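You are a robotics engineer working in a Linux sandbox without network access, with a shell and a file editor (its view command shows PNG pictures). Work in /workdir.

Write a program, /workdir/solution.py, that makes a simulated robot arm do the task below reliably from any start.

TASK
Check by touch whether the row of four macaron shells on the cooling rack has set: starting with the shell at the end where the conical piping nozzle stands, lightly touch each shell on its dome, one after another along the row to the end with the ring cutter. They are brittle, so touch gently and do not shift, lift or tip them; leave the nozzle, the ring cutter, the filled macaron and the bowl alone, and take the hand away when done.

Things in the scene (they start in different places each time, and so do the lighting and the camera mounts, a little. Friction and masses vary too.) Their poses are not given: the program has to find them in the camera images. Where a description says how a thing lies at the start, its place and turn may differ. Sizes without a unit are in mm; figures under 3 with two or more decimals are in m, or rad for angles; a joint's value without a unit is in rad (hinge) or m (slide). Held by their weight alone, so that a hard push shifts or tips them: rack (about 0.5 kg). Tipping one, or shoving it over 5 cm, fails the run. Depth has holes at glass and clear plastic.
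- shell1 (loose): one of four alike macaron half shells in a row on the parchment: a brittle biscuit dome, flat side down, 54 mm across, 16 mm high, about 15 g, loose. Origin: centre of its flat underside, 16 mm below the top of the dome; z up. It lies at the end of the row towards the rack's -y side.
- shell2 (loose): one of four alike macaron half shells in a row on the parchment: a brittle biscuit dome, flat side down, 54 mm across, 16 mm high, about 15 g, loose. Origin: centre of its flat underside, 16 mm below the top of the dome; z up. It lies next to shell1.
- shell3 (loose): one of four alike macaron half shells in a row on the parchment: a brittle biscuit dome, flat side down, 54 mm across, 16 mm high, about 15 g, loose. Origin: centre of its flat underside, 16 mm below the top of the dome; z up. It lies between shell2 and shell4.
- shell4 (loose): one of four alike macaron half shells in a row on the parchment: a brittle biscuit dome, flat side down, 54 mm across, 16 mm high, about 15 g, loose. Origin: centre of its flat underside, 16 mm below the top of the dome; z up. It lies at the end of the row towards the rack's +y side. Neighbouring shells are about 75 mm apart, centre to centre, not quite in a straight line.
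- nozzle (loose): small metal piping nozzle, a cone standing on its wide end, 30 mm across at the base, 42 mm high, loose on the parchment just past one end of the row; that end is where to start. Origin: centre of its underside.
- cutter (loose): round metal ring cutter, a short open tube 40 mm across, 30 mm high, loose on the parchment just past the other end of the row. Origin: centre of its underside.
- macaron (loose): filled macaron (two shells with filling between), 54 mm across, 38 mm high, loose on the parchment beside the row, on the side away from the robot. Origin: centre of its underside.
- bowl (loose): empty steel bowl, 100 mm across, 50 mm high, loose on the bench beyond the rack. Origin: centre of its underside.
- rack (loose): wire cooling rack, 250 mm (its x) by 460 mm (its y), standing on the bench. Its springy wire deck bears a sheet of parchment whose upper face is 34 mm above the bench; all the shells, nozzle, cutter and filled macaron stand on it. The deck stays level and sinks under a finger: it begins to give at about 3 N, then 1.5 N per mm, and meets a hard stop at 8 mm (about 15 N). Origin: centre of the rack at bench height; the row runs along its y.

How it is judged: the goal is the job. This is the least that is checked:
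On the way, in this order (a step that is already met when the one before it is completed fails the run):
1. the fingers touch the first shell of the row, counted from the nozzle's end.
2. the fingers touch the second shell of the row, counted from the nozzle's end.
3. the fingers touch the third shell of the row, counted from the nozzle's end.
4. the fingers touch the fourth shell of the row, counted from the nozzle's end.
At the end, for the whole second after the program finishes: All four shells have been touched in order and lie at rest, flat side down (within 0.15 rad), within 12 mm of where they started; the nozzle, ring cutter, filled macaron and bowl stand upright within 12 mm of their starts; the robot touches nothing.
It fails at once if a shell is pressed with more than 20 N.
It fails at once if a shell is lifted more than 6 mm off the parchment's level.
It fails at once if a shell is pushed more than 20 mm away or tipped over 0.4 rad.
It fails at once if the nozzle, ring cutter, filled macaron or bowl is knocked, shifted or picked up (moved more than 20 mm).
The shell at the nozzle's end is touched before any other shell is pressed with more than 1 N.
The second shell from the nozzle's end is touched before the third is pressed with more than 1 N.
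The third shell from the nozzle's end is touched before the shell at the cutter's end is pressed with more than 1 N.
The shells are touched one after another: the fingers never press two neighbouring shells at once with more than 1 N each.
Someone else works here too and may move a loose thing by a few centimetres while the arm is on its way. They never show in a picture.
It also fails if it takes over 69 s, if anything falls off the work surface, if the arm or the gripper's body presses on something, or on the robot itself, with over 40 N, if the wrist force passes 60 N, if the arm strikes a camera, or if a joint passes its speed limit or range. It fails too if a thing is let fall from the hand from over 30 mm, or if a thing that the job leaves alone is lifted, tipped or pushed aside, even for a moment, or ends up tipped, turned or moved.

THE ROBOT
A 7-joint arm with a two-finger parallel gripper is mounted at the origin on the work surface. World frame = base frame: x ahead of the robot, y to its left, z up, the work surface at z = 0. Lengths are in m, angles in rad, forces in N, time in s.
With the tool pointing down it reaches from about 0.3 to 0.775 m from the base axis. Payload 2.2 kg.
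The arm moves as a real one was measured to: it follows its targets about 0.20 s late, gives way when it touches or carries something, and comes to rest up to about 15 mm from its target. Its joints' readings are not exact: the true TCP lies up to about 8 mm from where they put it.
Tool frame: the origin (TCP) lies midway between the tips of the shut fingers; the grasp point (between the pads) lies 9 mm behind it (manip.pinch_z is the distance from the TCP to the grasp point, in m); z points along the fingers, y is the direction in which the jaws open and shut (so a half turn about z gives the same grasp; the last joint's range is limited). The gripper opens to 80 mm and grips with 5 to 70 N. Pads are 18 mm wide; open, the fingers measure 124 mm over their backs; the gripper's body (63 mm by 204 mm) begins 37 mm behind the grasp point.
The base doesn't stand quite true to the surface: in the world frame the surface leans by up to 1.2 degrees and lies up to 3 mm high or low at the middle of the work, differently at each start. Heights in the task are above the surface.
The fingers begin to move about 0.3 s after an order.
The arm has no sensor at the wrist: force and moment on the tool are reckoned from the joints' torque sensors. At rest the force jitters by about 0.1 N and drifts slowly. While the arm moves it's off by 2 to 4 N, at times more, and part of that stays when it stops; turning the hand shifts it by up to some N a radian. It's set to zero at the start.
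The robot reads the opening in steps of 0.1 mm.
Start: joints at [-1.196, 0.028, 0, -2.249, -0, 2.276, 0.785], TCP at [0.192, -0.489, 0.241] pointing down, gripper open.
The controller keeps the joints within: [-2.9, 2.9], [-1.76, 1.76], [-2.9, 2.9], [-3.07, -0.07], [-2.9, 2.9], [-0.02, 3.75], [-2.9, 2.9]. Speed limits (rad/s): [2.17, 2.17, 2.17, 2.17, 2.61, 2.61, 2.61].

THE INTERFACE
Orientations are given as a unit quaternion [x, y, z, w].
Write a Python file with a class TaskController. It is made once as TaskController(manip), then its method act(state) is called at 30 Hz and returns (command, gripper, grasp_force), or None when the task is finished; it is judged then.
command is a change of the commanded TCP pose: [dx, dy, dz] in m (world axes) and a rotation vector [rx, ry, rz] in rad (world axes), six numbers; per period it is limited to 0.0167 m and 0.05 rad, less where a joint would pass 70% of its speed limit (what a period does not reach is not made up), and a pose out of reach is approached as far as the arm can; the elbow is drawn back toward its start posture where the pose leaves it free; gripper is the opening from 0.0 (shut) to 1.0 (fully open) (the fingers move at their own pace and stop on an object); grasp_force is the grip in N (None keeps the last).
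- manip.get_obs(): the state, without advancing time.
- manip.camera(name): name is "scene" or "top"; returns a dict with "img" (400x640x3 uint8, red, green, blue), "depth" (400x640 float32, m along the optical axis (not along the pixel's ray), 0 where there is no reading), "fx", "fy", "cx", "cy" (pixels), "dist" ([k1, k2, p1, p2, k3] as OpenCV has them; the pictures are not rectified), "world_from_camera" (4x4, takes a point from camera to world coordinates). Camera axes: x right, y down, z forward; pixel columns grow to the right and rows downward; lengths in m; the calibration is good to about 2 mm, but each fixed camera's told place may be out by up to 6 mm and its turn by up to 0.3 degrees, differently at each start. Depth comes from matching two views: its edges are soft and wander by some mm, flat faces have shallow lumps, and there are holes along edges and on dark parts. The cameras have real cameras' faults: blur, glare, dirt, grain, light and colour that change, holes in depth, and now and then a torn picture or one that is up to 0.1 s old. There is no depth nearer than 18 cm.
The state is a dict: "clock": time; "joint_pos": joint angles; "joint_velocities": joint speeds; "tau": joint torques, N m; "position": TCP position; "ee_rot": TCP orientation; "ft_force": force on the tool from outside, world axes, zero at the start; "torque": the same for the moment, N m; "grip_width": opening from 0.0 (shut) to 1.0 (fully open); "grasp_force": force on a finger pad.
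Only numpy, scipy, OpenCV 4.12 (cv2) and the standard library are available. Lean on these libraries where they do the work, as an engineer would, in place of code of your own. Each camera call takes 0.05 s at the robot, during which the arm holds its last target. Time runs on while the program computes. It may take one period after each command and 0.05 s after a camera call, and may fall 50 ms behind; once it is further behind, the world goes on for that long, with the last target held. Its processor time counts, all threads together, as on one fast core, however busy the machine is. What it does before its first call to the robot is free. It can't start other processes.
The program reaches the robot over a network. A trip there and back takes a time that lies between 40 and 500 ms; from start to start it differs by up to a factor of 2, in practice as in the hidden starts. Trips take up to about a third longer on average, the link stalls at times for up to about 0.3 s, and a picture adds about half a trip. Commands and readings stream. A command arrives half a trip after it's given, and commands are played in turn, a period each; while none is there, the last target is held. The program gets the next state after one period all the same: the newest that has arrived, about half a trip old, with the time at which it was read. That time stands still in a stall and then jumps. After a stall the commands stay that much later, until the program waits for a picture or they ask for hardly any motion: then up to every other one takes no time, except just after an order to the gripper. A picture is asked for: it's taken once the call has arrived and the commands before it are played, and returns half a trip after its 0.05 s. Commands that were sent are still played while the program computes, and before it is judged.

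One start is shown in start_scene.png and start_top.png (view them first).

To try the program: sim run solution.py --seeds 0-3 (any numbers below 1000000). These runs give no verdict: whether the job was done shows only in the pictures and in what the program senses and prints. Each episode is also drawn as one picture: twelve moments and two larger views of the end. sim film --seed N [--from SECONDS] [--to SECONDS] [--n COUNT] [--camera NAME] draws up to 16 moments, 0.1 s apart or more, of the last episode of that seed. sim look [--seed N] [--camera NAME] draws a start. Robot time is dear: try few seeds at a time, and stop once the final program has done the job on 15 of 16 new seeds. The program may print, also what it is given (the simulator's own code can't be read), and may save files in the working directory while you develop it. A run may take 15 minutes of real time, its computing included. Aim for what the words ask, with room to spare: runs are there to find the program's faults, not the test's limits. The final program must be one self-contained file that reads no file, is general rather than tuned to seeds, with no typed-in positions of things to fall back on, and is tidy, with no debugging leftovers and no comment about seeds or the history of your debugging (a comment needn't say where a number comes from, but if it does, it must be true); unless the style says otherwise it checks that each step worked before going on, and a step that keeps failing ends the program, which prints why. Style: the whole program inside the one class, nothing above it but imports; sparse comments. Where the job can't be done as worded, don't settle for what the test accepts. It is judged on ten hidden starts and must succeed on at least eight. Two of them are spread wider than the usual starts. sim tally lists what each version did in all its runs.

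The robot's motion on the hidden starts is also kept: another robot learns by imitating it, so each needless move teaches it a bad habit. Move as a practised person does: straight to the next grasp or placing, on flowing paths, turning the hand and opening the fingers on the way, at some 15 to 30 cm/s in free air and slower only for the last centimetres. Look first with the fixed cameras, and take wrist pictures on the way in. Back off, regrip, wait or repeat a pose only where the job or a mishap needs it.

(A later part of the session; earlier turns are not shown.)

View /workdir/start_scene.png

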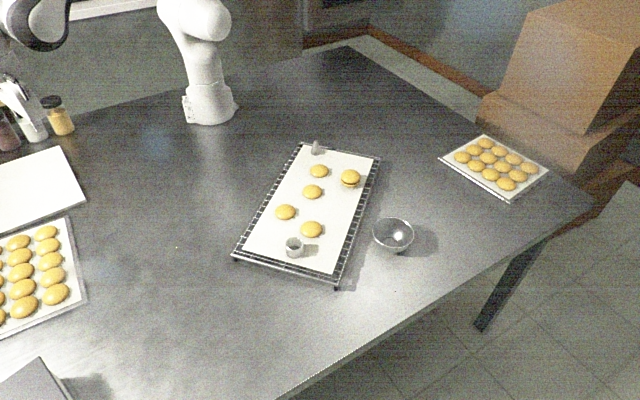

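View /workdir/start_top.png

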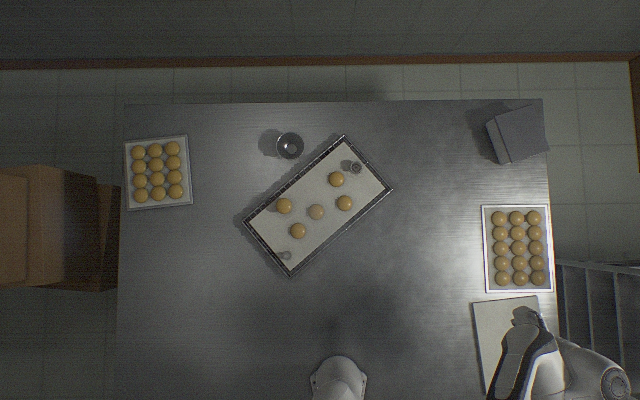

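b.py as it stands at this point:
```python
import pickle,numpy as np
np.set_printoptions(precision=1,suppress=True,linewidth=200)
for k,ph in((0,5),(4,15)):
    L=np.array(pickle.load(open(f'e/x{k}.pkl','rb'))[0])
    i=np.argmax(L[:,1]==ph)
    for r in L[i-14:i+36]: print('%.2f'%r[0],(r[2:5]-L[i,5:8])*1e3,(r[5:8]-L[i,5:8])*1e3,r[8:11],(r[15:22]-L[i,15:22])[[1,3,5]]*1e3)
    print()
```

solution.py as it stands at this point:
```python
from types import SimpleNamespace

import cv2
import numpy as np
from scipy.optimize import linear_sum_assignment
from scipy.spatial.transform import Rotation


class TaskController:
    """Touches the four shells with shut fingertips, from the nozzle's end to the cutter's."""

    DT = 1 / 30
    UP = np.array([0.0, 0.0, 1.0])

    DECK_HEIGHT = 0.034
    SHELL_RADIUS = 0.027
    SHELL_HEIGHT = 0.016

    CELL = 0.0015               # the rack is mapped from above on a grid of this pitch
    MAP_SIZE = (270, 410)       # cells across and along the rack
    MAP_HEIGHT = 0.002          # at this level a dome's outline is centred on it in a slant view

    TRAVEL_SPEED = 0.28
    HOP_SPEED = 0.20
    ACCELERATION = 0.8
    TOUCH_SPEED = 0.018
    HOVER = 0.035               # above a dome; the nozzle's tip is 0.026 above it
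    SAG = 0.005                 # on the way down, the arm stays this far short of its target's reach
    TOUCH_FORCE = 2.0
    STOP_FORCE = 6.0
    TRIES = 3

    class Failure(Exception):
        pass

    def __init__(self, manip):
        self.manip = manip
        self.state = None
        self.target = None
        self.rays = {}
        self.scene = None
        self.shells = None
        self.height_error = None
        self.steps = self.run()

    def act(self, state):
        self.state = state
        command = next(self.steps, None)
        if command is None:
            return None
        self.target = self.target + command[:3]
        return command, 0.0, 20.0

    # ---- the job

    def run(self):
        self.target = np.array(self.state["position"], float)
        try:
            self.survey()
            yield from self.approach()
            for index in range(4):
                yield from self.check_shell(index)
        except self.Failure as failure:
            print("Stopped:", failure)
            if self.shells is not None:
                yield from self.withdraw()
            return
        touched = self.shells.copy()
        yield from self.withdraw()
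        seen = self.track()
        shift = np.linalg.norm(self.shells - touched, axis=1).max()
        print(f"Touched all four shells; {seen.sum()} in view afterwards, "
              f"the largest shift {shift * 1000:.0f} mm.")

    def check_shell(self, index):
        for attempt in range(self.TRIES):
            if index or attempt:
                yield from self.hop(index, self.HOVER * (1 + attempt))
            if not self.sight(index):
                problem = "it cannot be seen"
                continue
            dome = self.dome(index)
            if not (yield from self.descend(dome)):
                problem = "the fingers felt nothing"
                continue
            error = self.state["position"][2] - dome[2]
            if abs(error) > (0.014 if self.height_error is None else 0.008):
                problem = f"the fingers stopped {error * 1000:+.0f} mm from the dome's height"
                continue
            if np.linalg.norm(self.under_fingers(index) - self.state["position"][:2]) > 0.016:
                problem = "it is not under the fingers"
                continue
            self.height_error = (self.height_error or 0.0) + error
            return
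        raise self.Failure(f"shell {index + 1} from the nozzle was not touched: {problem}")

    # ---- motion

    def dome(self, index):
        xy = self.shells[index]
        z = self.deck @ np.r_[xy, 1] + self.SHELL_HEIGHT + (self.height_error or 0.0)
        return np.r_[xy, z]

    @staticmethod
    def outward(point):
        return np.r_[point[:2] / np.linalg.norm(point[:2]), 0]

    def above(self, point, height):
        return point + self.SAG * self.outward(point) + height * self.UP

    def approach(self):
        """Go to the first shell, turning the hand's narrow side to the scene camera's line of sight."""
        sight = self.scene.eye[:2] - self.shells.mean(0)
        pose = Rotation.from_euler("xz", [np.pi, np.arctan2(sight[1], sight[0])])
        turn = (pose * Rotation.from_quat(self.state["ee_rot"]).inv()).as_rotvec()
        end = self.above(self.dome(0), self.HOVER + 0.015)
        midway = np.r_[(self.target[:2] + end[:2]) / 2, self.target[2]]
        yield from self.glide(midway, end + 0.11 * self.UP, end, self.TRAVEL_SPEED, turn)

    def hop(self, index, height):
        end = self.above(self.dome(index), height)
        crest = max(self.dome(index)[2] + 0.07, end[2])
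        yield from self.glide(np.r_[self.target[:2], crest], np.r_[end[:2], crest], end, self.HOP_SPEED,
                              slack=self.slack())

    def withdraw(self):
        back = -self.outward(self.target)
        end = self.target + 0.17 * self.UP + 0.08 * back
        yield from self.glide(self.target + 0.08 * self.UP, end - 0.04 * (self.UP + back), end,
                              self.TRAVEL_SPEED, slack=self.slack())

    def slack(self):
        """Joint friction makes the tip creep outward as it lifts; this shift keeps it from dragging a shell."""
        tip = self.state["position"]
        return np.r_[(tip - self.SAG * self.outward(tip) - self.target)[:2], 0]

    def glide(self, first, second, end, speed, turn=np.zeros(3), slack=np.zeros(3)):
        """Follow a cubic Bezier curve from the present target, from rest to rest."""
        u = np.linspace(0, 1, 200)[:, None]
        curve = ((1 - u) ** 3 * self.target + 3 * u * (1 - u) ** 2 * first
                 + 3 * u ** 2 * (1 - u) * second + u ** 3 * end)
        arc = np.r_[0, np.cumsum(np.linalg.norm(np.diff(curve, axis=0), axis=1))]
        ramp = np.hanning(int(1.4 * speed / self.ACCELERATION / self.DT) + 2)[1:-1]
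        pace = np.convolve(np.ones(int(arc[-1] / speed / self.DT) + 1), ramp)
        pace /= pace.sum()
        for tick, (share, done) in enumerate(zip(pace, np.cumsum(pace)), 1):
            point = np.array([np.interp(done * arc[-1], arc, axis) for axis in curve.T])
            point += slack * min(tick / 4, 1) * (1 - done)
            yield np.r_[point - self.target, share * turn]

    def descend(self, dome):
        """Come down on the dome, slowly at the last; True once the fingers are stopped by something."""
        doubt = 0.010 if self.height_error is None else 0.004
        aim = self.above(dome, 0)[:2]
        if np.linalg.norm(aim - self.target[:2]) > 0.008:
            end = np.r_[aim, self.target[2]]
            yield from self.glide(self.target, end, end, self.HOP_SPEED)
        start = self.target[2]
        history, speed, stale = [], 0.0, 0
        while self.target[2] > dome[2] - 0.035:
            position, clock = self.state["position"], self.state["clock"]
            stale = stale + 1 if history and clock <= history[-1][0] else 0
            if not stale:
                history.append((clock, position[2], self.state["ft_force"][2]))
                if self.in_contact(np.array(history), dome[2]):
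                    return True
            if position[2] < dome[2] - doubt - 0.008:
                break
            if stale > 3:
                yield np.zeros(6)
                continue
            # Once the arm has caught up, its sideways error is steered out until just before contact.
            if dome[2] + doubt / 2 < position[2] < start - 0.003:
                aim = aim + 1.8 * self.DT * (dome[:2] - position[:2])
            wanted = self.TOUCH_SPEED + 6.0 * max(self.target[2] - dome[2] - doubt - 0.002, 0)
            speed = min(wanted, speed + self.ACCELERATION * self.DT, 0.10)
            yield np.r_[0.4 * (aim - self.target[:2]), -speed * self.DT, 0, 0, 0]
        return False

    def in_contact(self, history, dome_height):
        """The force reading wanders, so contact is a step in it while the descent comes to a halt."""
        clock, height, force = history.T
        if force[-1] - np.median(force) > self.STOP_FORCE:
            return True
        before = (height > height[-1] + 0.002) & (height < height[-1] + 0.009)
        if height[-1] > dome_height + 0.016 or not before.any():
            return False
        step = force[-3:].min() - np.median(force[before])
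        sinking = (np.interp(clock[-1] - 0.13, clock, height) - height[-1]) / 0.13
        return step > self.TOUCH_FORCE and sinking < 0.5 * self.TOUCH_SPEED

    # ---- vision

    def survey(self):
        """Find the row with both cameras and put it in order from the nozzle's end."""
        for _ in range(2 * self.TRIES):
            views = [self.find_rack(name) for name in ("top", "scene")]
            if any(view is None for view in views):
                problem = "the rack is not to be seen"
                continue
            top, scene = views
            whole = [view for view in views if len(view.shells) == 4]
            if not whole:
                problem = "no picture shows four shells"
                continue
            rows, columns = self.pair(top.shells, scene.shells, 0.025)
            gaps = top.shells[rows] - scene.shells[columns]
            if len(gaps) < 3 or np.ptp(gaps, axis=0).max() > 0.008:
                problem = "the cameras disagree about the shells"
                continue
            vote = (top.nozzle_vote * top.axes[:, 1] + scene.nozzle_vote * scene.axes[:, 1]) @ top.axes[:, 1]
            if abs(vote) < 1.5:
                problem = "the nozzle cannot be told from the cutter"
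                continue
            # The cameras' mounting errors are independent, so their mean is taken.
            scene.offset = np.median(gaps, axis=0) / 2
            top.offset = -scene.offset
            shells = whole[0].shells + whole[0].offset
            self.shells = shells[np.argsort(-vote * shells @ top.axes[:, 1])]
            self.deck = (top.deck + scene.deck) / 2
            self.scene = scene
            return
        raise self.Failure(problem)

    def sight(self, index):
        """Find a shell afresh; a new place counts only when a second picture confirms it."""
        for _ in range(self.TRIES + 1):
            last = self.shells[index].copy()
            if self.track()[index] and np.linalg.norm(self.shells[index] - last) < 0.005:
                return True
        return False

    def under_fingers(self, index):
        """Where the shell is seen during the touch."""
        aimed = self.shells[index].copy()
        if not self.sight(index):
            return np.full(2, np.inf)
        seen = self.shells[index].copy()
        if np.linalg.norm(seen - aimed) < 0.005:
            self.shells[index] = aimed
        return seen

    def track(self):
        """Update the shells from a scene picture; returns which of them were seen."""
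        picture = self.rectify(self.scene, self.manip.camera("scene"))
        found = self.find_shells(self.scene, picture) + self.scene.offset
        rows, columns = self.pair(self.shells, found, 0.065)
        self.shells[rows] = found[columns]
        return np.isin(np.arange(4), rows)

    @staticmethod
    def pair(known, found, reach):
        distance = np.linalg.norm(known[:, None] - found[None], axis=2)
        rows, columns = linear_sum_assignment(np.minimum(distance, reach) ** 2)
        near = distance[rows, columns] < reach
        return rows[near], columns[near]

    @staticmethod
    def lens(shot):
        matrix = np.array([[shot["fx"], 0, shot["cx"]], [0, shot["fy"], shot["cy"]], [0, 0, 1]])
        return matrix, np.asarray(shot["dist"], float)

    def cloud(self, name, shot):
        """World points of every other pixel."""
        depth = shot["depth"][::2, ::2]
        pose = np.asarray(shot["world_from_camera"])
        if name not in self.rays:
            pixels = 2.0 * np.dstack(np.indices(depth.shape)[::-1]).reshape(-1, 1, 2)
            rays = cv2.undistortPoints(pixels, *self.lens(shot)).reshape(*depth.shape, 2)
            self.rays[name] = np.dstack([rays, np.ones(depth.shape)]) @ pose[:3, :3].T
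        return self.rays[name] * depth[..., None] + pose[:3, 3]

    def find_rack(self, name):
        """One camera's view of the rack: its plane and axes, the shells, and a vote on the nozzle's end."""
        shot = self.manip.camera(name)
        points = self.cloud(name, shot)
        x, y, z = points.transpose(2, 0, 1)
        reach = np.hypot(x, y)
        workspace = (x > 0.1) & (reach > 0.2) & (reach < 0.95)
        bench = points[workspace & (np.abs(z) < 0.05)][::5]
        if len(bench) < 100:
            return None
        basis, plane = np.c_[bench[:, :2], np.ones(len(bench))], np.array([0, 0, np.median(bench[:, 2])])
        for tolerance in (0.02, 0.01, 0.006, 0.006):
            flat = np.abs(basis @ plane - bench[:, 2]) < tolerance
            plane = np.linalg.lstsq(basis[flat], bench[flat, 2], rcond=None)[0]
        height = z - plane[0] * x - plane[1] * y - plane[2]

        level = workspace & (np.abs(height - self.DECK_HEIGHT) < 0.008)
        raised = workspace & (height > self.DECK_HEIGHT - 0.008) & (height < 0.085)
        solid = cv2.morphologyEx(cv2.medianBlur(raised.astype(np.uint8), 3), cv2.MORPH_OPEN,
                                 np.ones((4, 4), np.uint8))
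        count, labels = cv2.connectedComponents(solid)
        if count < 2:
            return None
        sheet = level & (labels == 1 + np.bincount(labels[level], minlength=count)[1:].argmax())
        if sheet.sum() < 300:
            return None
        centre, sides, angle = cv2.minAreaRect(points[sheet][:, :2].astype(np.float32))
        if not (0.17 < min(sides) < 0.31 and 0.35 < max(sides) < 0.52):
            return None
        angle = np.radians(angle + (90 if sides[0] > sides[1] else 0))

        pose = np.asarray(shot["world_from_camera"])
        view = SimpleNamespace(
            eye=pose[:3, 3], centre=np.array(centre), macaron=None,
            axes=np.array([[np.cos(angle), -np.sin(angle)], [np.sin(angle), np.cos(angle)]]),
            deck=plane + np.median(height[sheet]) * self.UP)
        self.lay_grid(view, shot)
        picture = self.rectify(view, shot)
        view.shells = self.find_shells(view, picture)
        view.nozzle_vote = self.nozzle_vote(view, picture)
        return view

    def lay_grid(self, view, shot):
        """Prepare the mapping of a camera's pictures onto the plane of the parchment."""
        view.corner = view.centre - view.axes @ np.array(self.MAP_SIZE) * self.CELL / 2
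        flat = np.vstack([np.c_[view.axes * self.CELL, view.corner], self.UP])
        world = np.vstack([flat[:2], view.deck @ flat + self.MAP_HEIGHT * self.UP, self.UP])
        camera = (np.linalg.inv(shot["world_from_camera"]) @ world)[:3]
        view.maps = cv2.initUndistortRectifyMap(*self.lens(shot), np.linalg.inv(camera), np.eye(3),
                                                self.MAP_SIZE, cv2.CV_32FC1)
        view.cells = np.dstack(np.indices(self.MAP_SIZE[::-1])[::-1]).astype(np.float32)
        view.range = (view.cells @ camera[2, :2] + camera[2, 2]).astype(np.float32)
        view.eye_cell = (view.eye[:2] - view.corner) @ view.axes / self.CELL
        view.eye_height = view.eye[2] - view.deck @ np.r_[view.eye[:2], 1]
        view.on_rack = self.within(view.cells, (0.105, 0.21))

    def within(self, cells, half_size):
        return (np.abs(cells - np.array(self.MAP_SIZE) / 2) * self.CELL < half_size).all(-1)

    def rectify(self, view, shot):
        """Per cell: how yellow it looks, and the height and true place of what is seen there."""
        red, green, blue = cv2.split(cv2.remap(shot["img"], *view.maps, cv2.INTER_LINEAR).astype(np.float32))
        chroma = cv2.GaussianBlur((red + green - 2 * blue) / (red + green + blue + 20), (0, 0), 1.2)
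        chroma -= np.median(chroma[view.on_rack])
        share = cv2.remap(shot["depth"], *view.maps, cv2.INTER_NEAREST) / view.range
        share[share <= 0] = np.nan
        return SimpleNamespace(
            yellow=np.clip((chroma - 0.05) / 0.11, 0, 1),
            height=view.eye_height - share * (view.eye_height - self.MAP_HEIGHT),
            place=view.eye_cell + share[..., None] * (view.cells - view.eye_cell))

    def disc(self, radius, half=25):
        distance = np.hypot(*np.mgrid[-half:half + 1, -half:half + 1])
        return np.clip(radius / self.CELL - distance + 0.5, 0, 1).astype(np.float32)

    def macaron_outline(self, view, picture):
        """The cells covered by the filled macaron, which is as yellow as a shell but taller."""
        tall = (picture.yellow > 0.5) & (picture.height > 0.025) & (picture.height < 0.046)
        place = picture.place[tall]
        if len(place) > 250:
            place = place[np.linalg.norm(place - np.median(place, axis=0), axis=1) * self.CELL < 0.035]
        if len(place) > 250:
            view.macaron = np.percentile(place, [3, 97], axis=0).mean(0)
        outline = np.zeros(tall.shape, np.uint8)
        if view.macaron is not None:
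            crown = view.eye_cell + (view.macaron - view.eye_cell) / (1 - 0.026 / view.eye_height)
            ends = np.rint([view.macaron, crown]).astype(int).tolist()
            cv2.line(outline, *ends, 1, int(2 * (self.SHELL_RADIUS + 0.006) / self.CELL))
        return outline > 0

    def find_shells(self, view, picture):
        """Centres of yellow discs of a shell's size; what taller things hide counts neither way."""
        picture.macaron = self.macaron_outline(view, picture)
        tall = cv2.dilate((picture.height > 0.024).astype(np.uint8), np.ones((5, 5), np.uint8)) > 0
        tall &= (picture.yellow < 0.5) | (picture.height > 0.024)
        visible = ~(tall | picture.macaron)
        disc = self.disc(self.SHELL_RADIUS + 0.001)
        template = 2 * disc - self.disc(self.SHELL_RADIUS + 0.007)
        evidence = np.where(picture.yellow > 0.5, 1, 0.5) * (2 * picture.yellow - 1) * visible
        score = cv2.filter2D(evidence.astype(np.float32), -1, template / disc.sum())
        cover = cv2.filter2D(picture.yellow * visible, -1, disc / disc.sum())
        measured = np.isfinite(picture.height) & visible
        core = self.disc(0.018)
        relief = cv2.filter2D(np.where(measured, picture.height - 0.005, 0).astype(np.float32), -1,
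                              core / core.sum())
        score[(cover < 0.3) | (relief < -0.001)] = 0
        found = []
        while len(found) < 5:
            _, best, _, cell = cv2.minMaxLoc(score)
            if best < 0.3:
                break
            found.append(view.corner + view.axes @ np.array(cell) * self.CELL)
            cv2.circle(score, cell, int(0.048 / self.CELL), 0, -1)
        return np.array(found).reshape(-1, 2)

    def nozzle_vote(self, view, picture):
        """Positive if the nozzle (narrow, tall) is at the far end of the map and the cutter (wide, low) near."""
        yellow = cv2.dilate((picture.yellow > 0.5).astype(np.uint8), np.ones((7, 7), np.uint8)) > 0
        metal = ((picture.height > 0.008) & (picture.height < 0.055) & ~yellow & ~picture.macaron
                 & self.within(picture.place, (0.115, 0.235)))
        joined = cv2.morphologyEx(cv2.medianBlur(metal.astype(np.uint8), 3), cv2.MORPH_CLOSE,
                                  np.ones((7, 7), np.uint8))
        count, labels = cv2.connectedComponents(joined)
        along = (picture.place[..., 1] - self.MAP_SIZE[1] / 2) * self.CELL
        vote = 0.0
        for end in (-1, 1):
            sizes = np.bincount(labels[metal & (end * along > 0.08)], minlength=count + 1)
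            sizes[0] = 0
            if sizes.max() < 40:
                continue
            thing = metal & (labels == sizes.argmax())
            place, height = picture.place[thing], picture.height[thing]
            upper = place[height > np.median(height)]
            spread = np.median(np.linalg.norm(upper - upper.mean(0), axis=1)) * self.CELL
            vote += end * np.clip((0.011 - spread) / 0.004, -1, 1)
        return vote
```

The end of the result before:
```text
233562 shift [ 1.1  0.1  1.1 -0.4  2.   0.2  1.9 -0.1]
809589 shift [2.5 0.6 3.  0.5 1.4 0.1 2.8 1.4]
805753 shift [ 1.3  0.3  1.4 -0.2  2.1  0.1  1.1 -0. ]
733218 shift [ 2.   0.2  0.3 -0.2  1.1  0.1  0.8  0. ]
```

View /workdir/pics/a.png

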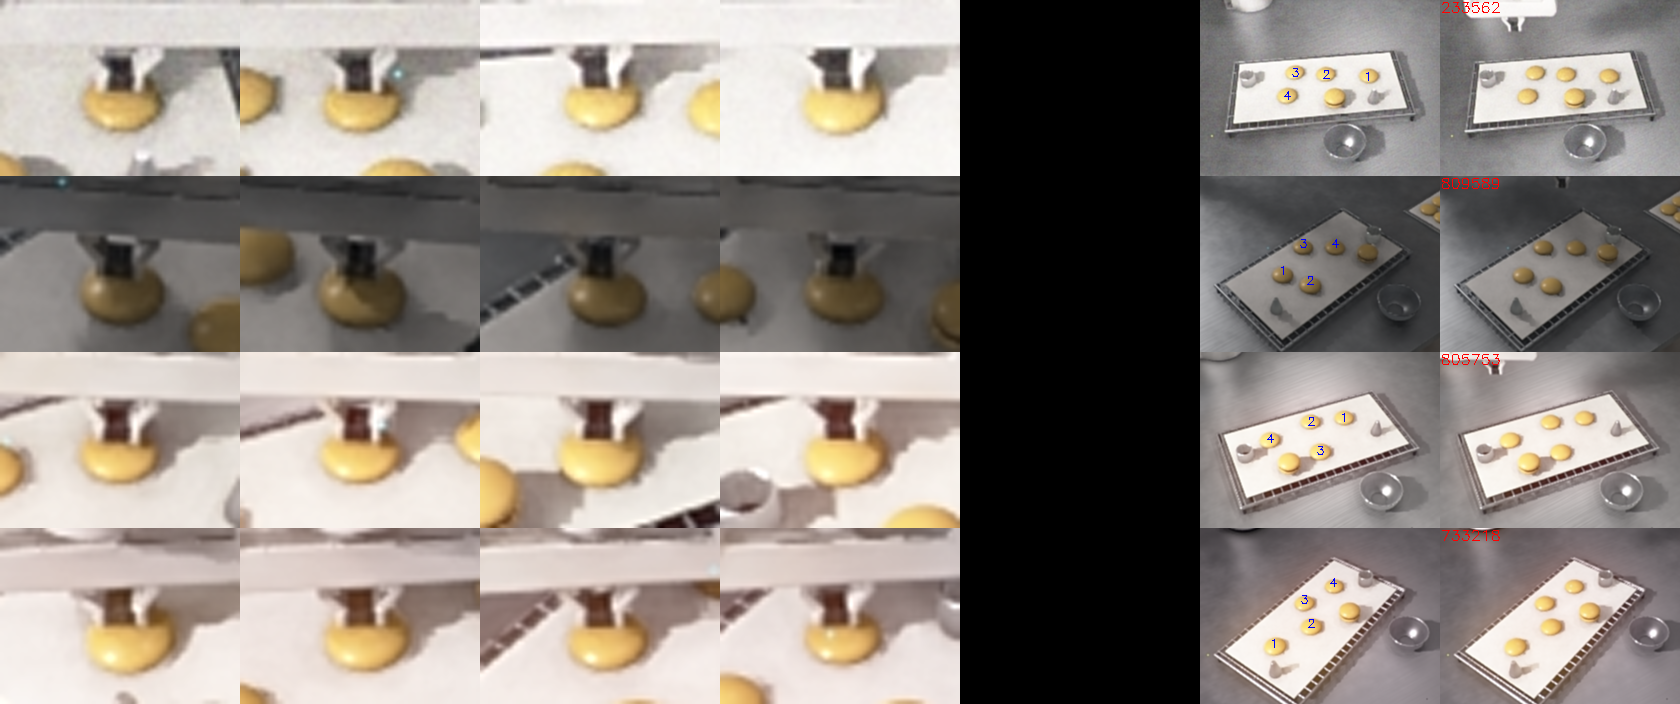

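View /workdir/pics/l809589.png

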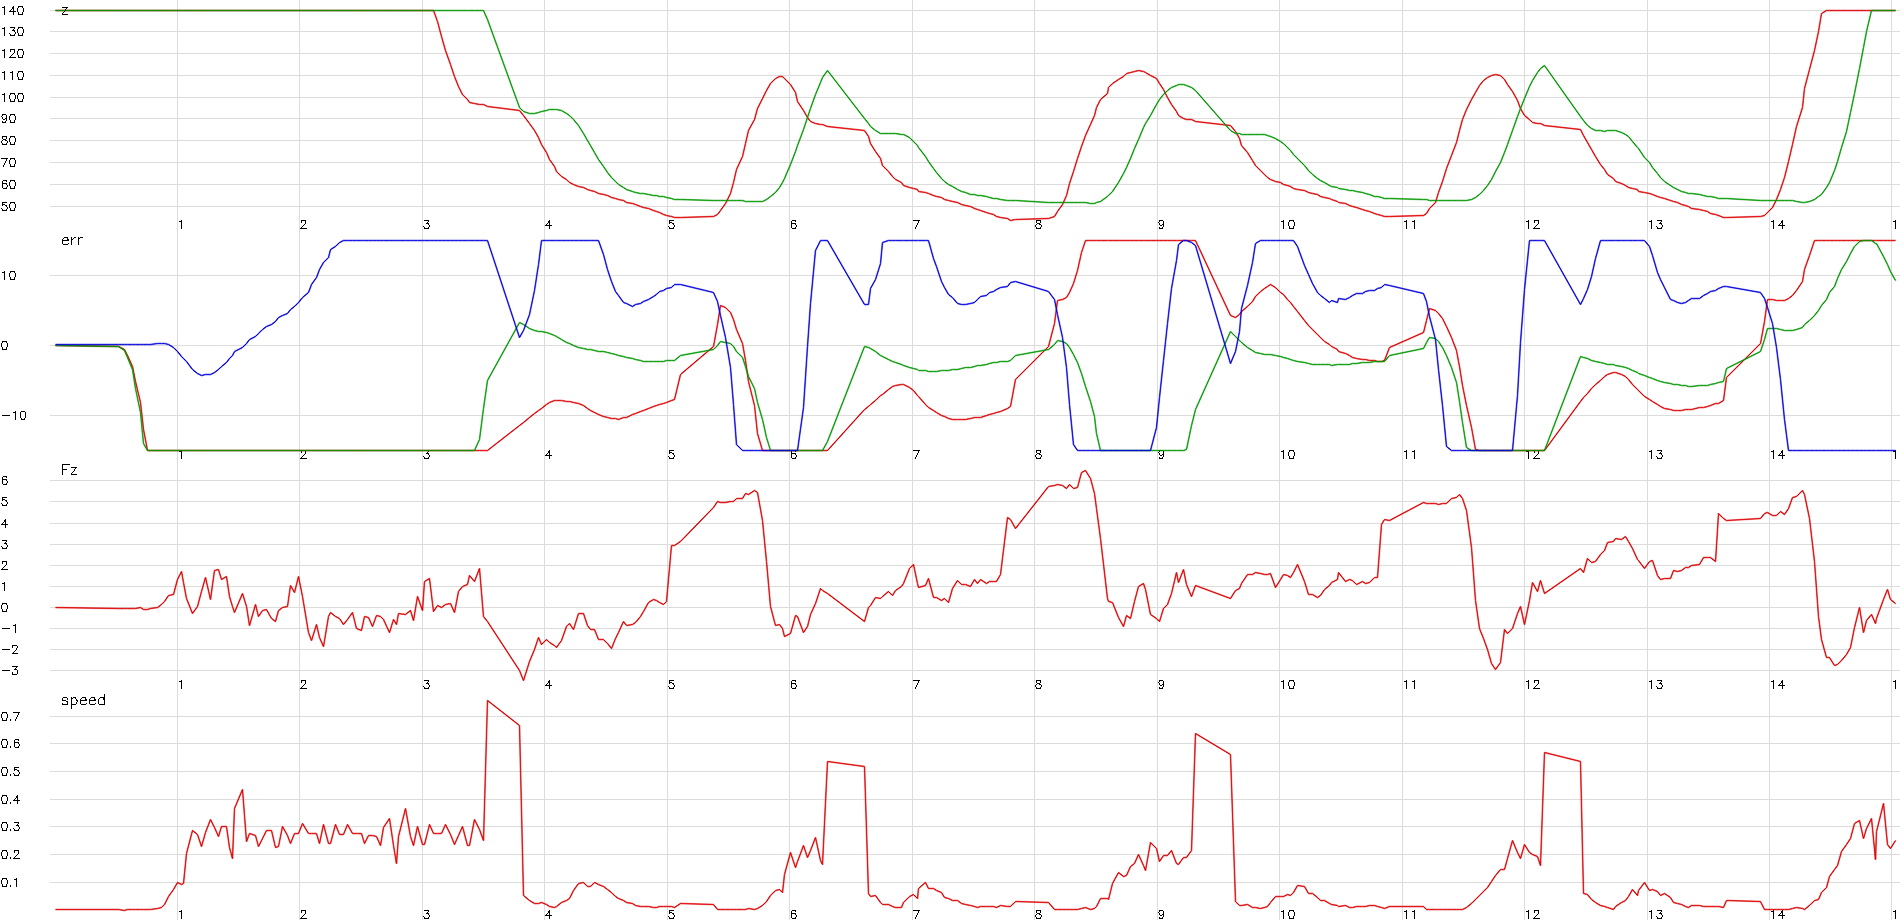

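```bash
cd /workdir; cat > b.py <<'E'
import pickle,numpy as np,sys
np.set_printoptions(precision=1,suppress=True,linewidth=200)
for k,j in(('809589',1),('805753',2)):
    L,_,_,con=pickle.load(open(f'r/{k}.pkl','rb'));L=np.array(L)
    i=con[j][0]
    for r in L[i-16:i+20]: print('%.2f'%r[0],(r[2:5]-L[i,5:8])*1e3,(r[5:8]-L[i,5:8])*1e3,r[8:11],(r[15:22]-L[i,15:22])[[1,3,5]]*1e3)
    print()
E
python3 b.py
```

```text
7.30 [ 6.5  1.7 -0.1] [-3.9 -1.9  7. ] [1.9 2.7 0.2] [-22.9 -22.2  -4.2]
7.33 [ 6.8  1.8 -0.7] [-3.8 -1.8  6. ] [1.6 2.8 0.9] [-20.7 -21.1  -3.3]
7.37 [ 7.   1.9 -1.3] [-3.6 -1.6  4.7] [1.8 2.5 1.3] [-17.6 -19.3  -2.1]
7.40 [ 7.2  1.9 -1.9] [-3.5 -1.4  3.9] [1.9 2.5 1.1] [-15.6 -17.8  -1.5]
7.43 [ 7.4  2.  -2.5] [-3.2 -1.3  3.3] [1.5 2.6 1.1] [-13.9 -16.3  -1.1]
7.47 [ 7.5  2.  -3.1] [-2.9 -1.1  2.7] [1.1 2.6 1. ] [-12.1 -14.6  -0.8]
7.51 [ 7.7  2.1 -3.7] [-2.7 -1.   2.4] [1.  2.7 1.3] [-10.8 -13.2  -0.7]
7.53 [ 7.9  2.1 -4.3] [-2.5 -0.9  2.2] [0.9 2.7 1.1] [ -9.9 -12.2  -0.7]
7.56 [ 8.   2.1 -4.9] [-2.3 -0.8  2. ] [1.  2.6 1.3] [ -9.1 -11.2  -0.7]
7.61 [ 8.1  2.2 -5.5] [-1.9 -0.6  1.5] [1.  2.9 1.1] [-7.4 -9.2 -0.6]
7.63 [ 8.2  2.2 -6.1] [-1.8 -0.5  1.3] [1.4 2.7 1.2] [-6.5 -8.2 -0.6]
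7.67 [ 8.2  2.2 -6.7] [-1.5 -0.4  0.9] [1.4 2.5 1.2] [-5.2 -6.9 -0.5]
7.69 [ 8.3  2.2 -7.3] [-1.4 -0.3  0.6] [1.4 2.7 1.2] [-4.2 -5.9 -0.3]
7.72 [ 8.3  2.2 -7.9] [-1.2 -0.2  0.3] [1.5 2.8 1.6] [-3.2 -4.9 -0.2]
7.78 [ 8.3  2.2 -8.5] [-0.8 -0.1 -0.2] [1.1 2.6 4.3] [-1.2 -2.6  0. ]
7.80 [ 8.3  2.2 -9.1] [-0.5 -0.1 -0.2] [1.1 2.6 4.2] [-0.7 -1.6 -0. ]
7.84 [ 5.   1.5 -9. ] [0. 0. 0.] [1.1 2.8 3.7] [0. 0. 0.]
8.12 [ 1.7  0.9 -8.6] [ 1.4  0.3 -1. ] [1.  2.2 5.7] [5.  6.5 0.4]
8.16 [-1.6  0.2 -7.5] [ 1.6  0.3 -1. ] [1.3 2.5 5.8] [5.4 7.  0.5]
8.18 [-4.8 -0.4 -5.4] [ 1.6  0.3 -1.1] [1.3 2.3 5.8] [5.6 7.3 0.5]
8.22 [-4.8 -0.2 -2.2] [ 1.7  0.3 -1. ] [1.2 2.5 5.8] [5.7 7.7 0.5]
8.26 [-5.   0.1  2.2] [ 1.8  0.3 -1. ] [1.1 2.4 5.6] [5.8 7.9 0.5]
8.28 [-5.6  0.7  7.4] [ 1.8  0.3 -1. ] [1.1 2.5 5.8] [5.8 8.  0.5]
8.32 [-6.8  1.6 13.2] [ 1.9  0.3 -1. ] [1.  2.4 5.6] [5.8 8.  0.8]
8.35 [-8.7  2.9 19. ] [ 1.9  0.3 -1. ] [1.  2.5 5.7] [5.8 7.9 1.2]
8.38 [-11.2   4.4  24.6] [ 2.   0.3 -1.1] [1.1 2.6 6.4] [5.8 7.4 2.5]
8.42 [-14.2   6.3  29.8] [ 2.   0.3 -1.3] [1.3 2.9 6.5] [5.8 6.3 4.6]
8.46 [-17.8   8.3  34.5] [ 2.   0.3 -1.6] [1.8 2.9 6.1] [5.4 4.2 8.4]
8.49 [-21.7  10.6  38.8] [ 2.   0.3 -1.5] [2.2 2.8 5.4] [ 4.6  2.6 10.6]
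8.51 [-25.9  13.   42.6] [ 2.   0.3 -1.2] [2.4 2.8 4.7] [ 3.9  1.9 11.2]
8.53 [-30.4  15.6  46. ] [ 2.   0.4 -0.7] [2.2 2.7 3.3] [ 2.4  0.9 11.4]
8.59 [-35.1  18.2  48.9] [1.7 0.6 1.6] [2.1 2.5 0.4] [-3.4 -3.4 11.4]
8.60 [-40.   21.   51.5] [1.6 0.7 2. ] [2.1 2.8 0.3] [-4.5 -4.3 11.4]
8.63 [-45.   23.8  53.6] [1.1 1.1 3.9] [2.  2.8 0.2] [-10.   -9.   11.4]
8.68 [-50.1  26.7  55.4] [-0.1  2.3  7.9] [ 2.4  2.  -0.5] [-21.5 -18.7  11.4]
8.72 [-55.3  29.6  56.8] [-1.6  3.9 12.2] [ 2.4  2.4 -0.9] [-34.2 -29.5  11.4]

10.40 [6.2 0.7 1.2] [-3.4 -0.4 10.4] [-0.  -0.2 -0.2] [-29.6 -18.5 -11.3]
10.43 [6.4 0.7 0.6] [-3.4 -0.4  8.4] [ 0.4 -0.6 -0.5] [-25.4 -17.2  -9. ]
10.47 [ 6.6  0.7 -0. ] [-3.4 -0.3  6.8] [-0.  -0.3 -0.9] [-21.6 -15.9  -7. ]
10.50 [ 6.8  0.7 -0.6] [-3.2 -0.3  5.5] [-0.3 -0.5 -1. ] [-18.4 -14.5  -5.5]
10.53 [ 7.   0.8 -1.2] [-3.1 -0.3  4.7] [-0.3 -0.3 -0.7] [-16.3 -13.5  -4.6]
10.57 [ 7.2  0.8 -1.8] [-2.8 -0.2  3.6] [-0.3 -0.7 -0.6] [-13.4 -11.7  -3.4]
10.60 [ 7.3  0.8 -2.4] [-2.5 -0.2  3. ] [-0.3 -0.8 -0.5] [-11.5 -10.4  -2.8]
10.62 [ 7.5  0.8 -3. ] [-2.3 -0.2  2.6] [-0.  -0.5 -0.5] [-10.2  -9.4  -2.4]
10.67 [ 7.6  0.8 -3.6] [-2.  -0.2  2.1] [ 0.2 -0.2 -0.2] [-8.4 -7.8 -2. ]
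10.70 [ 7.8  0.8 -4.2] [-1.7 -0.1  1.8] [ 0.4 -0.  -0.2] [-7.  -6.6 -1.7]
10.73 [ 7.9  0.8 -4.8] [-1.4 -0.1  1.4] [ 0.3 -0.1 -0.3] [-5.8 -5.5 -1.4]
10.76 [ 8.   0.8 -5.4] [-1.2 -0.1  1.2] [ 0.3 -0.4 -0.3] [-4.9 -4.6 -1.2]
10.80 [ 8.   0.8 -6. ] [-0.9 -0.1  0.8] [ 0.3 -0.3 -0. ] [-3.3 -3.3 -0.8]
10.83 [ 8.1  0.8 -6.6] [-0.7 -0.   0.4] [ 0.1 -0.8 -0.2] [-2.1 -2.3 -0.4]
10.87 [ 8.1  0.8 -7.2] [-0.4 -0.   0.1] [-0.8 -0.7  2. ] [-0.9 -1.4 -0.1]
10.90 [ 8.1  0.8 -7.8] [-0.2 -0.  -0. ] [-0.5 -0.8  2. ] [-0.2 -0.4  0. ]
10.92 [ 4.8  0.6 -7.7] [0. 0. 0.] [-0.5 -0.9  1.9] [0. 0. 0.]
11.12 [ 1.6  0.3 -7.3] [ 1.2  0.1 -0.3] [-0.6 -1.1  2.9] [2.8 3.6 1.1]
11.16 [-1.7  0.1 -6.2] [ 1.3  0.1 -0.5] [-0.5 -0.9  2.9] [3.3 3.8 1.5]
11.19 [-4.8 -0.2 -4.1] [ 1.4  0.1 -0.6] [-0.6 -1.1  3.1] [3.7 4.1 1.7]
11.22 [-4.8 -0.4 -0.9] [ 1.4  0.1 -0.7] [-0.6 -1.1  3.3] [3.9 4.3 1.8]
11.26 [-5.  -0.8  3.4] [ 1.5  0.1 -0.7] [-0.6 -1.   3.3] [4.  4.4 1.9]
11.29 [-5.6 -1.6  8.6] [ 1.5  0.1 -0.7] [-0.7 -0.9  3.4] [4.  4.4 2.1]
11.32 [-6.7 -2.9 14.2] [ 1.5  0.1 -0.7] [-0.6 -1.   3.5] [4.  4.4 2.2]
11.35 [-8.5 -4.7 19.8] [ 1.5  0.1 -0.7] [-0.3 -1.   3.7] [4. 4. 3.]
11.39 [-10.8  -7.1  25.1] [ 1.5  0.1 -0.9] [ 0.2 -0.9  3.8] [4.  2.8 5.4]
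11.43 [-13.5  -9.7  30. ] [ 1.5  0.1 -1. ] [ 0.3 -0.7  3.5] [3.7 1.9 7.3]
11.45 [-16.6 -12.8  34.4] [ 1.5  0.  -0.8] [ 0.4 -0.7  2.6] [3.2 1.4 7.8]
11.48 [-20.  -16.   38.3] [ 1.6  0.  -0.2] [ 0.3 -0.8  1.2] [1.8 0.7 7.8]
11.53 [-23.7 -19.5  41.7] [ 1.5 -0.3  1.2] [ 0.8 -0.8 -1.7] [-1.6 -1.4  7.8]
11.56 [-27.5 -23.2  44.7] [ 1.2 -0.8  2.6] [ 0.4 -0.5 -2.1] [-5.7 -4.2  7.8]
11.59 [-31.6 -26.9  47.4] [ 0.8 -1.8  4.6] [ 0.8  0.5 -2.8] [-11.4  -8.3   7.8]
11.62 [-35.7 -30.8  49.6] [ 0.4 -2.7  6.5] [ 0.7  0.8 -2.6] [-16.9 -12.2   7.8]
11.66 [-39.9 -34.8  51.4] [-0.5 -4.8 10.3] [ 1.4  0.2 -2.2] [-28.1 -20.4   7.7]
11.68 [-44.2 -38.8  53. ] [-1.4 -6.3 12.9] [ 1.5 -0.1 -2.1] [-36.1 -26.4   7.2]
11.72 [-48.5 -42.8  54.2] [-3.3 -9.2 17.7] [ 1.9  0.2 -1. ] [-51.2 -37.9   5.6]
```

```bash
cd /workdir; python3 - <<'E'
s=open('solution.py').read()
def rep(a,b):
    global s
    assert s.count(a)==1,a
    s=s.replace(a,b)
def block(a,b,new):
    global s
    i,j=s.index(a),s.index(b); s=s[:i]+new+s[j:]
block('    def check_shell','    # ---- motion','''    def check_shell(self, index):
        for attempt in range(self.TRIES):
            if index or attempt:
                yield from self.hop(index, self.HOVER * (1 + attempt))
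            if not self.sight(index):
                problem = "it cannot be seen"
                continue
            problem = yield from self.touch(index)
            if problem is None:
                return
        raise self.Failure(f"shell {index + 1} from the nozzle was not touched: {problem}")

    def touch(self, index):
        """Come down on a dome and make sure of the touch; returns what went wrong, if anything."""
        dome = self.dome(index)
        doubt = 0.010 if self.height_error is None else 0.004
        end = np.r_[self.above(dome, 0)[:2], self.target[2]]
        if np.linalg.norm(end - self.target) > 0.008:
            yield from self.glide(self.target, end, end, self.HOP_SPEED)
        history = []
        while True:
            free_force = yield from self.descend(dome, doubt, history)
            if free_force is None:
                return "the fingers felt nothing"
            tip = self.state["position"].copy()
            yield np.r_[tip[:2] - self.target[:2], 0, 0, 0, 0]
            seen = self.track()[index]
            force = self.state["ft_force"][2] - free_force
            sunk = tip[2] - self.state["position"][2]
            if force > 2 * self.TOUCH_FORCE or (force > 0.8 * self.TOUCH_FORCE and sunk < 0.0025):
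                break
        if seen and np.linalg.norm(self.shells[index] - tip[:2]) > 0.016:
            if not self.sight(index) or np.linalg.norm(self.shells[index] - tip[:2]) > 0.016:
                return "it is no longer under the fingers"
        error = tip[2] - dome[2]
        if abs(error) > doubt + 0.007:
            return f"the fingers stopped {error * 1000:+.0f} mm from the dome's height"
        self.height_error = (self.height_error or 0.0) + error
        return None

''')
block('    def descend','    # ---- vision','''    def descend(self, dome, doubt, history):
        """Sink, slowly at the last, until stopped; returns the force read just before, or None."""
        start, aim = self.target[2], self.above(dome, 0)[:2]
        speed, stale = 0.04, 0
        while self.target[2] > dome[2] - 0.035:
            position, clock = self.state["position"], self.state["clock"]
            stale = stale + 1 if history and clock <= history[-1][0] else 0
            if not stale:
                history.append((clock, position[2], self.state["ft_force"][2]))
                free_force = self.contact(np.array(history), dome[2] + doubt + 0.007)
                if free_force is not None:
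                    return free_force
            if position[2] < dome[2] - doubt - 0.008:
                break
            if stale > 3:
                yield np.zeros(6)
                continue
            # Once the arm has caught up, its sideways error is steered out, but not while about to touch.
            if dome[2] + doubt + 0.004 < position[2] < start + 0.003:
                aim = aim + 1.5 * self.DT * (dome[:2] - position[:2])
            wanted = self.TOUCH_SPEED + 4.5 * max(self.target[2] - dome[2] - doubt - 0.001, 0)
            speed = min(wanted, speed + self.ACCELERATION * self.DT, 0.09)
            # The arm falls the further short of its reach, the faster it sinks.
            lead = 0.05 * (speed - self.TOUCH_SPEED) * self.outward(dome)[:2]
            yield np.r_[0.5 * (aim + lead - self.target[:2]), -speed * self.DT, 0, 0, 0]
        return None

    def contact(self, history, ceiling):
        """The force reading wanders, so contact is a step in it while the descent comes to a halt."""
        clock, height, force = history.T
        if force[-2:].min() - np.median(force) > self.STOP_FORCE:
            return np.median(force)
        before = (height > height[-1] + 0.001) & (height < height[-1] + 0.006)
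        if height[-1] > ceiling or not before.any():
            return None
        free_force = np.median(force[before])
        sinking = (np.interp(clock[-1] - 0.1, clock, height) - height[-1]) / 0.1
        if force[-3:].min() - free_force > self.TOUCH_FORCE and sinking < 0.6 * self.TOUCH_SPEED:
            return free_force
        return None

''')
block('    def under_fingers','    def track','')
rep('''self.manip.camera("scene"))
''','''self.manip.camera("scene"))
        self.state = self.manip.get_obs()
''')
rep("TOUCH_FORCE = 2.0","TOUCH_FORCE = 1.8")
rep('''        touched = self.shells.copy()
        yield from self.withdraw()
        seen = self.track()
        shift = np.linalg.norm(self.shells - touched, axis=1).max()
''','''        yield from self.withdraw()
        seen = self.track()
        shift = np.linalg.norm(self.shells - self.touched, axis=1).max()
''')
rep('''        self.height_error = None
''','''        self.touched = []
        self.height_error = None
''')
rep('''+ error
        return None''','''+ error
        self.touched.append(dome[:2])
        return None''')
open('solution.py','w').write(s)
h=open('hook.py').read()
h=h[:h.index('    def descend')]+'''    def descend(s,dome,*a):
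        r=yield from super().descend(dome,*a)
        s.con.append((len(s.log),dome,r)); s.p0=s.state['position'].copy(); s.e0=s.p0-dome
        if r is None: print('  nothing',s.e0)
        return r
    def touch(s,i):
        n=len(s.con); r=yield from super().touch(i)
        print('  %d t=%.1f'%(i,s.state['clock']),r,len(s.con)-n,np.round(s.e0*1e3,1),'F %.1f sunk %.1f'%(s.state['ft_force'][2]-(s.con[-1][2] or 0),1e3*(s.p0-s.state['position'])[2]))
        return r
'''
open('hook.py','w').write(h)
E
cat solution.py hook.py > dev.py; sim run dev.py --seeds 5-12 | grep -v drawn | tee out.txt; python3 an.py $(awk '$1=="id"{print $2}' out.txt)
```

View /workdir/pics/a.png

```text
seed 5: stopped at 3.63 s: the program stopped with an error, or used up its computing time (3.63 s, 0.1 s of it while the program computed)
  peaks (forces smoothed over 0.04 s; joint_speed as a share of its limit): {'wrist_N': 1.43, 'joint_speed': 0.35}
  printed:
    Traceback (most recent call last):
      File "/workdir/dev.py", line 430, in act
        r=super().act(st)
      File "/workdir/dev.py", line 49, in act
        command = next(self.steps, None)
      File "/workdir/dev.py", line 63, in run
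        yield from self.check_shell(index)
      File "/workdir/dev.py", line 79, in check_shell
        if not self.sight(index):
               ~~~~~~~~~~^^^^^^^
      File "/workdir/dev.py", line 248, in sight
        if self.track()[index] and np.linalg.norm(self.shells[index] - last) < 0.005:
           ~~~~~~~~~~^^
      File "/workdir/dev.py", line 439, in track
        a=s.shells.copy(); r=super().track(); s.tr.append((s.state['clock'],s.shells.copy(),r))
                             ~~~~~~~~~~~~~^^
      File "/workdir/dev.py", line 255, in track
        self.state = self.manip.get_obs()
                     ^^^^^^^^^^^^^^^^^^
    AttributeError: '_M' object has no attribute 'get_obs'
    row [[483, 75], [541, -15], [561, -94], [492, -178]] rmax 0.569 off [1.  1.2]
seed 6: stopped at 3.84 s: the program stopped with an error, or used up its computing time (3.84 s, 0.05 s of it while the program computed)
  peaks (forces smoothed over 0.04 s; joint_speed as a share of its limit): {'wrist_N': 2.36, 'joint_speed': 0.33}
  printed:
    Traceback (most recent call last):
      File "/workdir/dev.py", line 430, in act
        r=super().act(st)
      File "/workdir/dev.py", line 49, in act
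        command = next(self.steps, None)
      File "/workdir/dev.py", line 63, in run
        yield from self.check_shell(index)
      File "/workdir/dev.py", line 79, in check_shell
        if not self.sight(index):
               ~~~~~~~~~~^^^^^^^
      File "/workdir/dev.py", line 248, in sight
        if self.track()[index] and np.linalg.norm(self.shells[index] - last) < 0.005:
           ~~~~~~~~~~^^
      File "/workdir/dev.py", line 439, in track
        a=s.shells.copy(); r=super().track(); s.tr.append((s.state['clock'],s.shells.copy(),r))
                             ~~~~~~~~~~~~~^^
      File "/workdir/dev.py", line 255, in track
        self.state = self.manip.get_obs()
                     ^^^^^^^^^^^^^^^^^^
    AttributeError: '_M' object has no attribute 'get_obs'
    row [[710, -31], [650, -97], [606, -196], [648, -258]] rmax 0.710 off [0.7 0.4]
seed 7: stopped at 3.30 s: the program stopped with an error, or used up its computing time (3.3 s, 0.05 s of it while the program computed)
  peaks (forces smoothed over 0.04 s; joint_speed as a share of its limit): {'wrist_N': 2.02, 'joint_speed': 0.29}
  printed:
    Traceback (most recent call last):
      File "/workdir/dev.py", line 430, in act
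        r=super().act(st)
      File "/workdir/dev.py", line 49, in act
        command = next(self.steps, None)
      File "/workdir/dev.py", line 63, in run
        yield from self.check_shell(index)
      File "/workdir/dev.py", line 79, in check_shell
        if not self.sight(index):
               ~~~~~~~~~~^^^^^^^
      File "/workdir/dev.py", line 248, in sight
        if self.track()[index] and np.linalg.norm(self.shells[index] - last) < 0.005:
           ~~~~~~~~~~^^
      File "/workdir/dev.py", line 439, in track
        a=s.shells.copy(); r=super().track(); s.tr.append((s.state['clock'],s.shells.copy(),r))
                             ~~~~~~~~~~~~~^^
      File "/workdir/dev.py", line 255, in track
        self.state = self.manip.get_obs()
                     ^^^^^^^^^^^^^^^^^^
    AttributeError: '_M' object has no attribute 'get_obs'
    row [[601, -79], [656, 5], [652, 102], [666, 189]] rmax 0.692 off [ 1.7 -3.1]
seed 8: stopped at 4.76 s: the program stopped with an error, or used up its computing time (4.76 s, 0.12 s of it while the program computed)
  peaks (forces smoothed over 0.04 s; joint_speed as a share of its limit): {'wrist_N': 2.13, 'joint_speed': 0.35}
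  printed:
    Traceback (most recent call last):
      File "/workdir/dev.py", line 430, in act
        r=super().act(st)
      File "/workdir/dev.py", line 49, in act
        command = next(self.steps, None)
      File "/workdir/dev.py", line 63, in run
        yield from self.check_shell(index)
      File "/workdir/dev.py", line 79, in check_shell
        if not self.sight(index):
               ~~~~~~~~~~^^^^^^^
      File "/workdir/dev.py", line 248, in sight
        if self.track()[index] and np.linalg.norm(self.shells[index] - last) < 0.005:
           ~~~~~~~~~~^^
      File "/workdir/dev.py", line 439, in track
        a=s.shells.copy(); r=super().track(); s.tr.append((s.state['clock'],s.shells.copy(),r))
                             ~~~~~~~~~~~~~^^
      File "/workdir/dev.py", line 255, in track
        self.state = self.manip.get_obs()
                     ^^^^^^^^^^^^^^^^^^
    AttributeError: '_M' object has no attribute 'get_obs'
    row [[528, 323], [633, 301], [596, 186], [544, 91]] rmax 0.701 off [-3.  -1.8]
seed 9: stopped at 4.19 s: the program stopped with an error, or used up its computing time (4.19 s, 0.06 s of it while the program computed)
  peaks (forces smoothed over 0.04 s; joint_speed as a share of its limit): {'wrist_N': 1.41, 'joint_speed': 0.34}
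  printed:
    Traceback (most recent call last):
      File "/workdir/dev.py", line 430, in act
        r=super().act(st)
      File "/workdir/dev.py", line 49, in act
        command = next(self.steps, None)
      File "/workdir/dev.py", line 63, in run
        yield from self.check_shell(index)
      File "/workdir/dev.py", line 79, in check_shell
        if not self.sight(index):
               ~~~~~~~~~~^^^^^^^
      File "/workdir/dev.py", line 248, in sight
        if self.track()[index] and np.linalg.norm(self.shells[index] - last) < 0.005:
           ~~~~~~~~~~^^
      File "/workdir/dev.py", line 439, in track
        a=s.shells.copy(); r=super().track(); s.tr.append((s.state['clock'],s.shells.copy(),r))
                             ~~~~~~~~~~~~~^^
      File "/workdir/dev.py", line 255, in track
        self.state = self.manip.get_obs()
                     ^^^^^^^^^^^^^^^^^^
    AttributeError: '_M' object has no attribute 'get_obs'
    row [[651, 204], [559, 72], [659, 26], [574, -37]] rmax 0.682 off [5.4 0.4]
seed 10: stopped at 4.03 s: the program stopped with an error, or used up its computing time (4.03 s, 0.11 s of it while the program computed)
  peaks (forces smoothed over 0.04 s; joint_speed as a share of its limit): {'wrist_N': 1.41, 'joint_speed': 0.3}
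  printed:
    Traceback (most recent call last):
      File "/workdir/dev.py", line 430, in act
        r=super().act(st)
      File "/workdir/dev.py", line 49, in act
        command = next(self.steps, None)
      File "/workdir/dev.py", line 63, in run
        yield from self.check_shell(index)
      File "/workdir/dev.py", line 79, in check_shell
        if not self.sight(index):
               ~~~~~~~~~~^^^^^^^
      File "/workdir/dev.py", line 248, in sight
        if self.track()[index] and np.linalg.norm(self.shells[index] - last) < 0.005:
           ~~~~~~~~~~^^
      File "/workdir/dev.py", line 439, in track
        a=s.shells.copy(); r=super().track(); s.tr.append((s.state['clock'],s.shells.copy(),r))
                             ~~~~~~~~~~~~~^^
      File "/workdir/dev.py", line 255, in track
        self.state = self.manip.get_obs()
                     ^^^^^^^^^^^^^^^^^^
    AttributeError: '_M' object has no attribute 'get_obs'
    row [[653, 49], [568, -77], [509, -154], [622, -242]] rmax 0.668 off [-0.6 -2.3]
seed 11: stopped at 3.19 s: the program stopped with an error, or used up its computing time (3.19 s, 0.11 s of it while the program computed)
  peaks (forces smoothed over 0.04 s; joint_speed as a share of its limit): {'wrist_N': 1.37, 'joint_speed': 0.31}
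  printed:
    Traceback (most recent call last):
      File "/workdir/dev.py", line 430, in act
        r=super().act(st)
      File "/workdir/dev.py", line 49, in act
        command = next(self.steps, None)
      File "/workdir/dev.py", line 63, in run
        yield from self.check_shell(index)
      File "/workdir/dev.py", line 79, in check_shell
        if not self.sight(index):
               ~~~~~~~~~~^^^^^^^
      File "/workdir/dev.py", line 248, in sight
        if self.track()[index] and np.linalg.norm(self.shells[index] - last) < 0.005:
           ~~~~~~~~~~^^
      File "/workdir/dev.py", line 439, in track
        a=s.shells.copy(); r=super().track(); s.tr.append((s.state['clock'],s.shells.copy(),r))
                             ~~~~~~~~~~~~~^^
      File "/workdir/dev.py", line 255, in track
        self.state = self.manip.get_obs()
                     ^^^^^^^^^^^^^^^^^^
    AttributeError: '_M' object has no attribute 'get_obs'
    row [[511, -37], [582, 6], [688, 81], [629, 145]] rmax 0.693 off [-1.2  2.6]
seed 12: stopped at 2.74 s: the program stopped with an error, or used up its computing time (2.74 s, 0.12 s of it while the program computed)
  peaks (forces smoothed over 0.04 s; joint_speed as a share of its limit): {'wrist_N': 1.49, 'joint_speed': 0.28}
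  printed:
    Traceback (most recent call last):
      File "/workdir/dev.py", line 430, in act
        r=super().act(st)
      File "/workdir/dev.py", line 49, in act
        command = next(self.steps, None)
      File "/workdir/dev.py", line 63, in run
        yield from self.check_shell(index)
      File "/workdir/dev.py", line 79, in check_shell
        if not self.sight(index):
               ~~~~~~~~~~^^^^^^^
      File "/workdir/dev.py", line 248, in sight
        if self.track()[index] and np.linalg.norm(self.shells[index] - last) < 0.005:
           ~~~~~~~~~~^^
      File "/workdir/dev.py", line 439, in track
        a=s.shells.copy(); r=super().track(); s.tr.append((s.state['clock'],s.shells.copy(),r))
                             ~~~~~~~~~~~~~^^
      File "/workdir/dev.py", line 255, in track
        self.state = self.manip.get_obs()
                     ^^^^^^^^^^^^^^^^^^
    AttributeError: '_M' object has no attribute 'get_obs'
    row [[429, -149], [446, -23], [538, 70], [449, 114]] rmax 0.542 off [-0.5  2.6]
8 run
Traceback (most recent call last):
  File "/workdir/an.py", line 36, in <module>
    cv2.imwrite('pics/a.png',np.vstack(rows))
                             ~~~~~~~~~^^^^^^
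ValueError: need at least one array to concatenate
```

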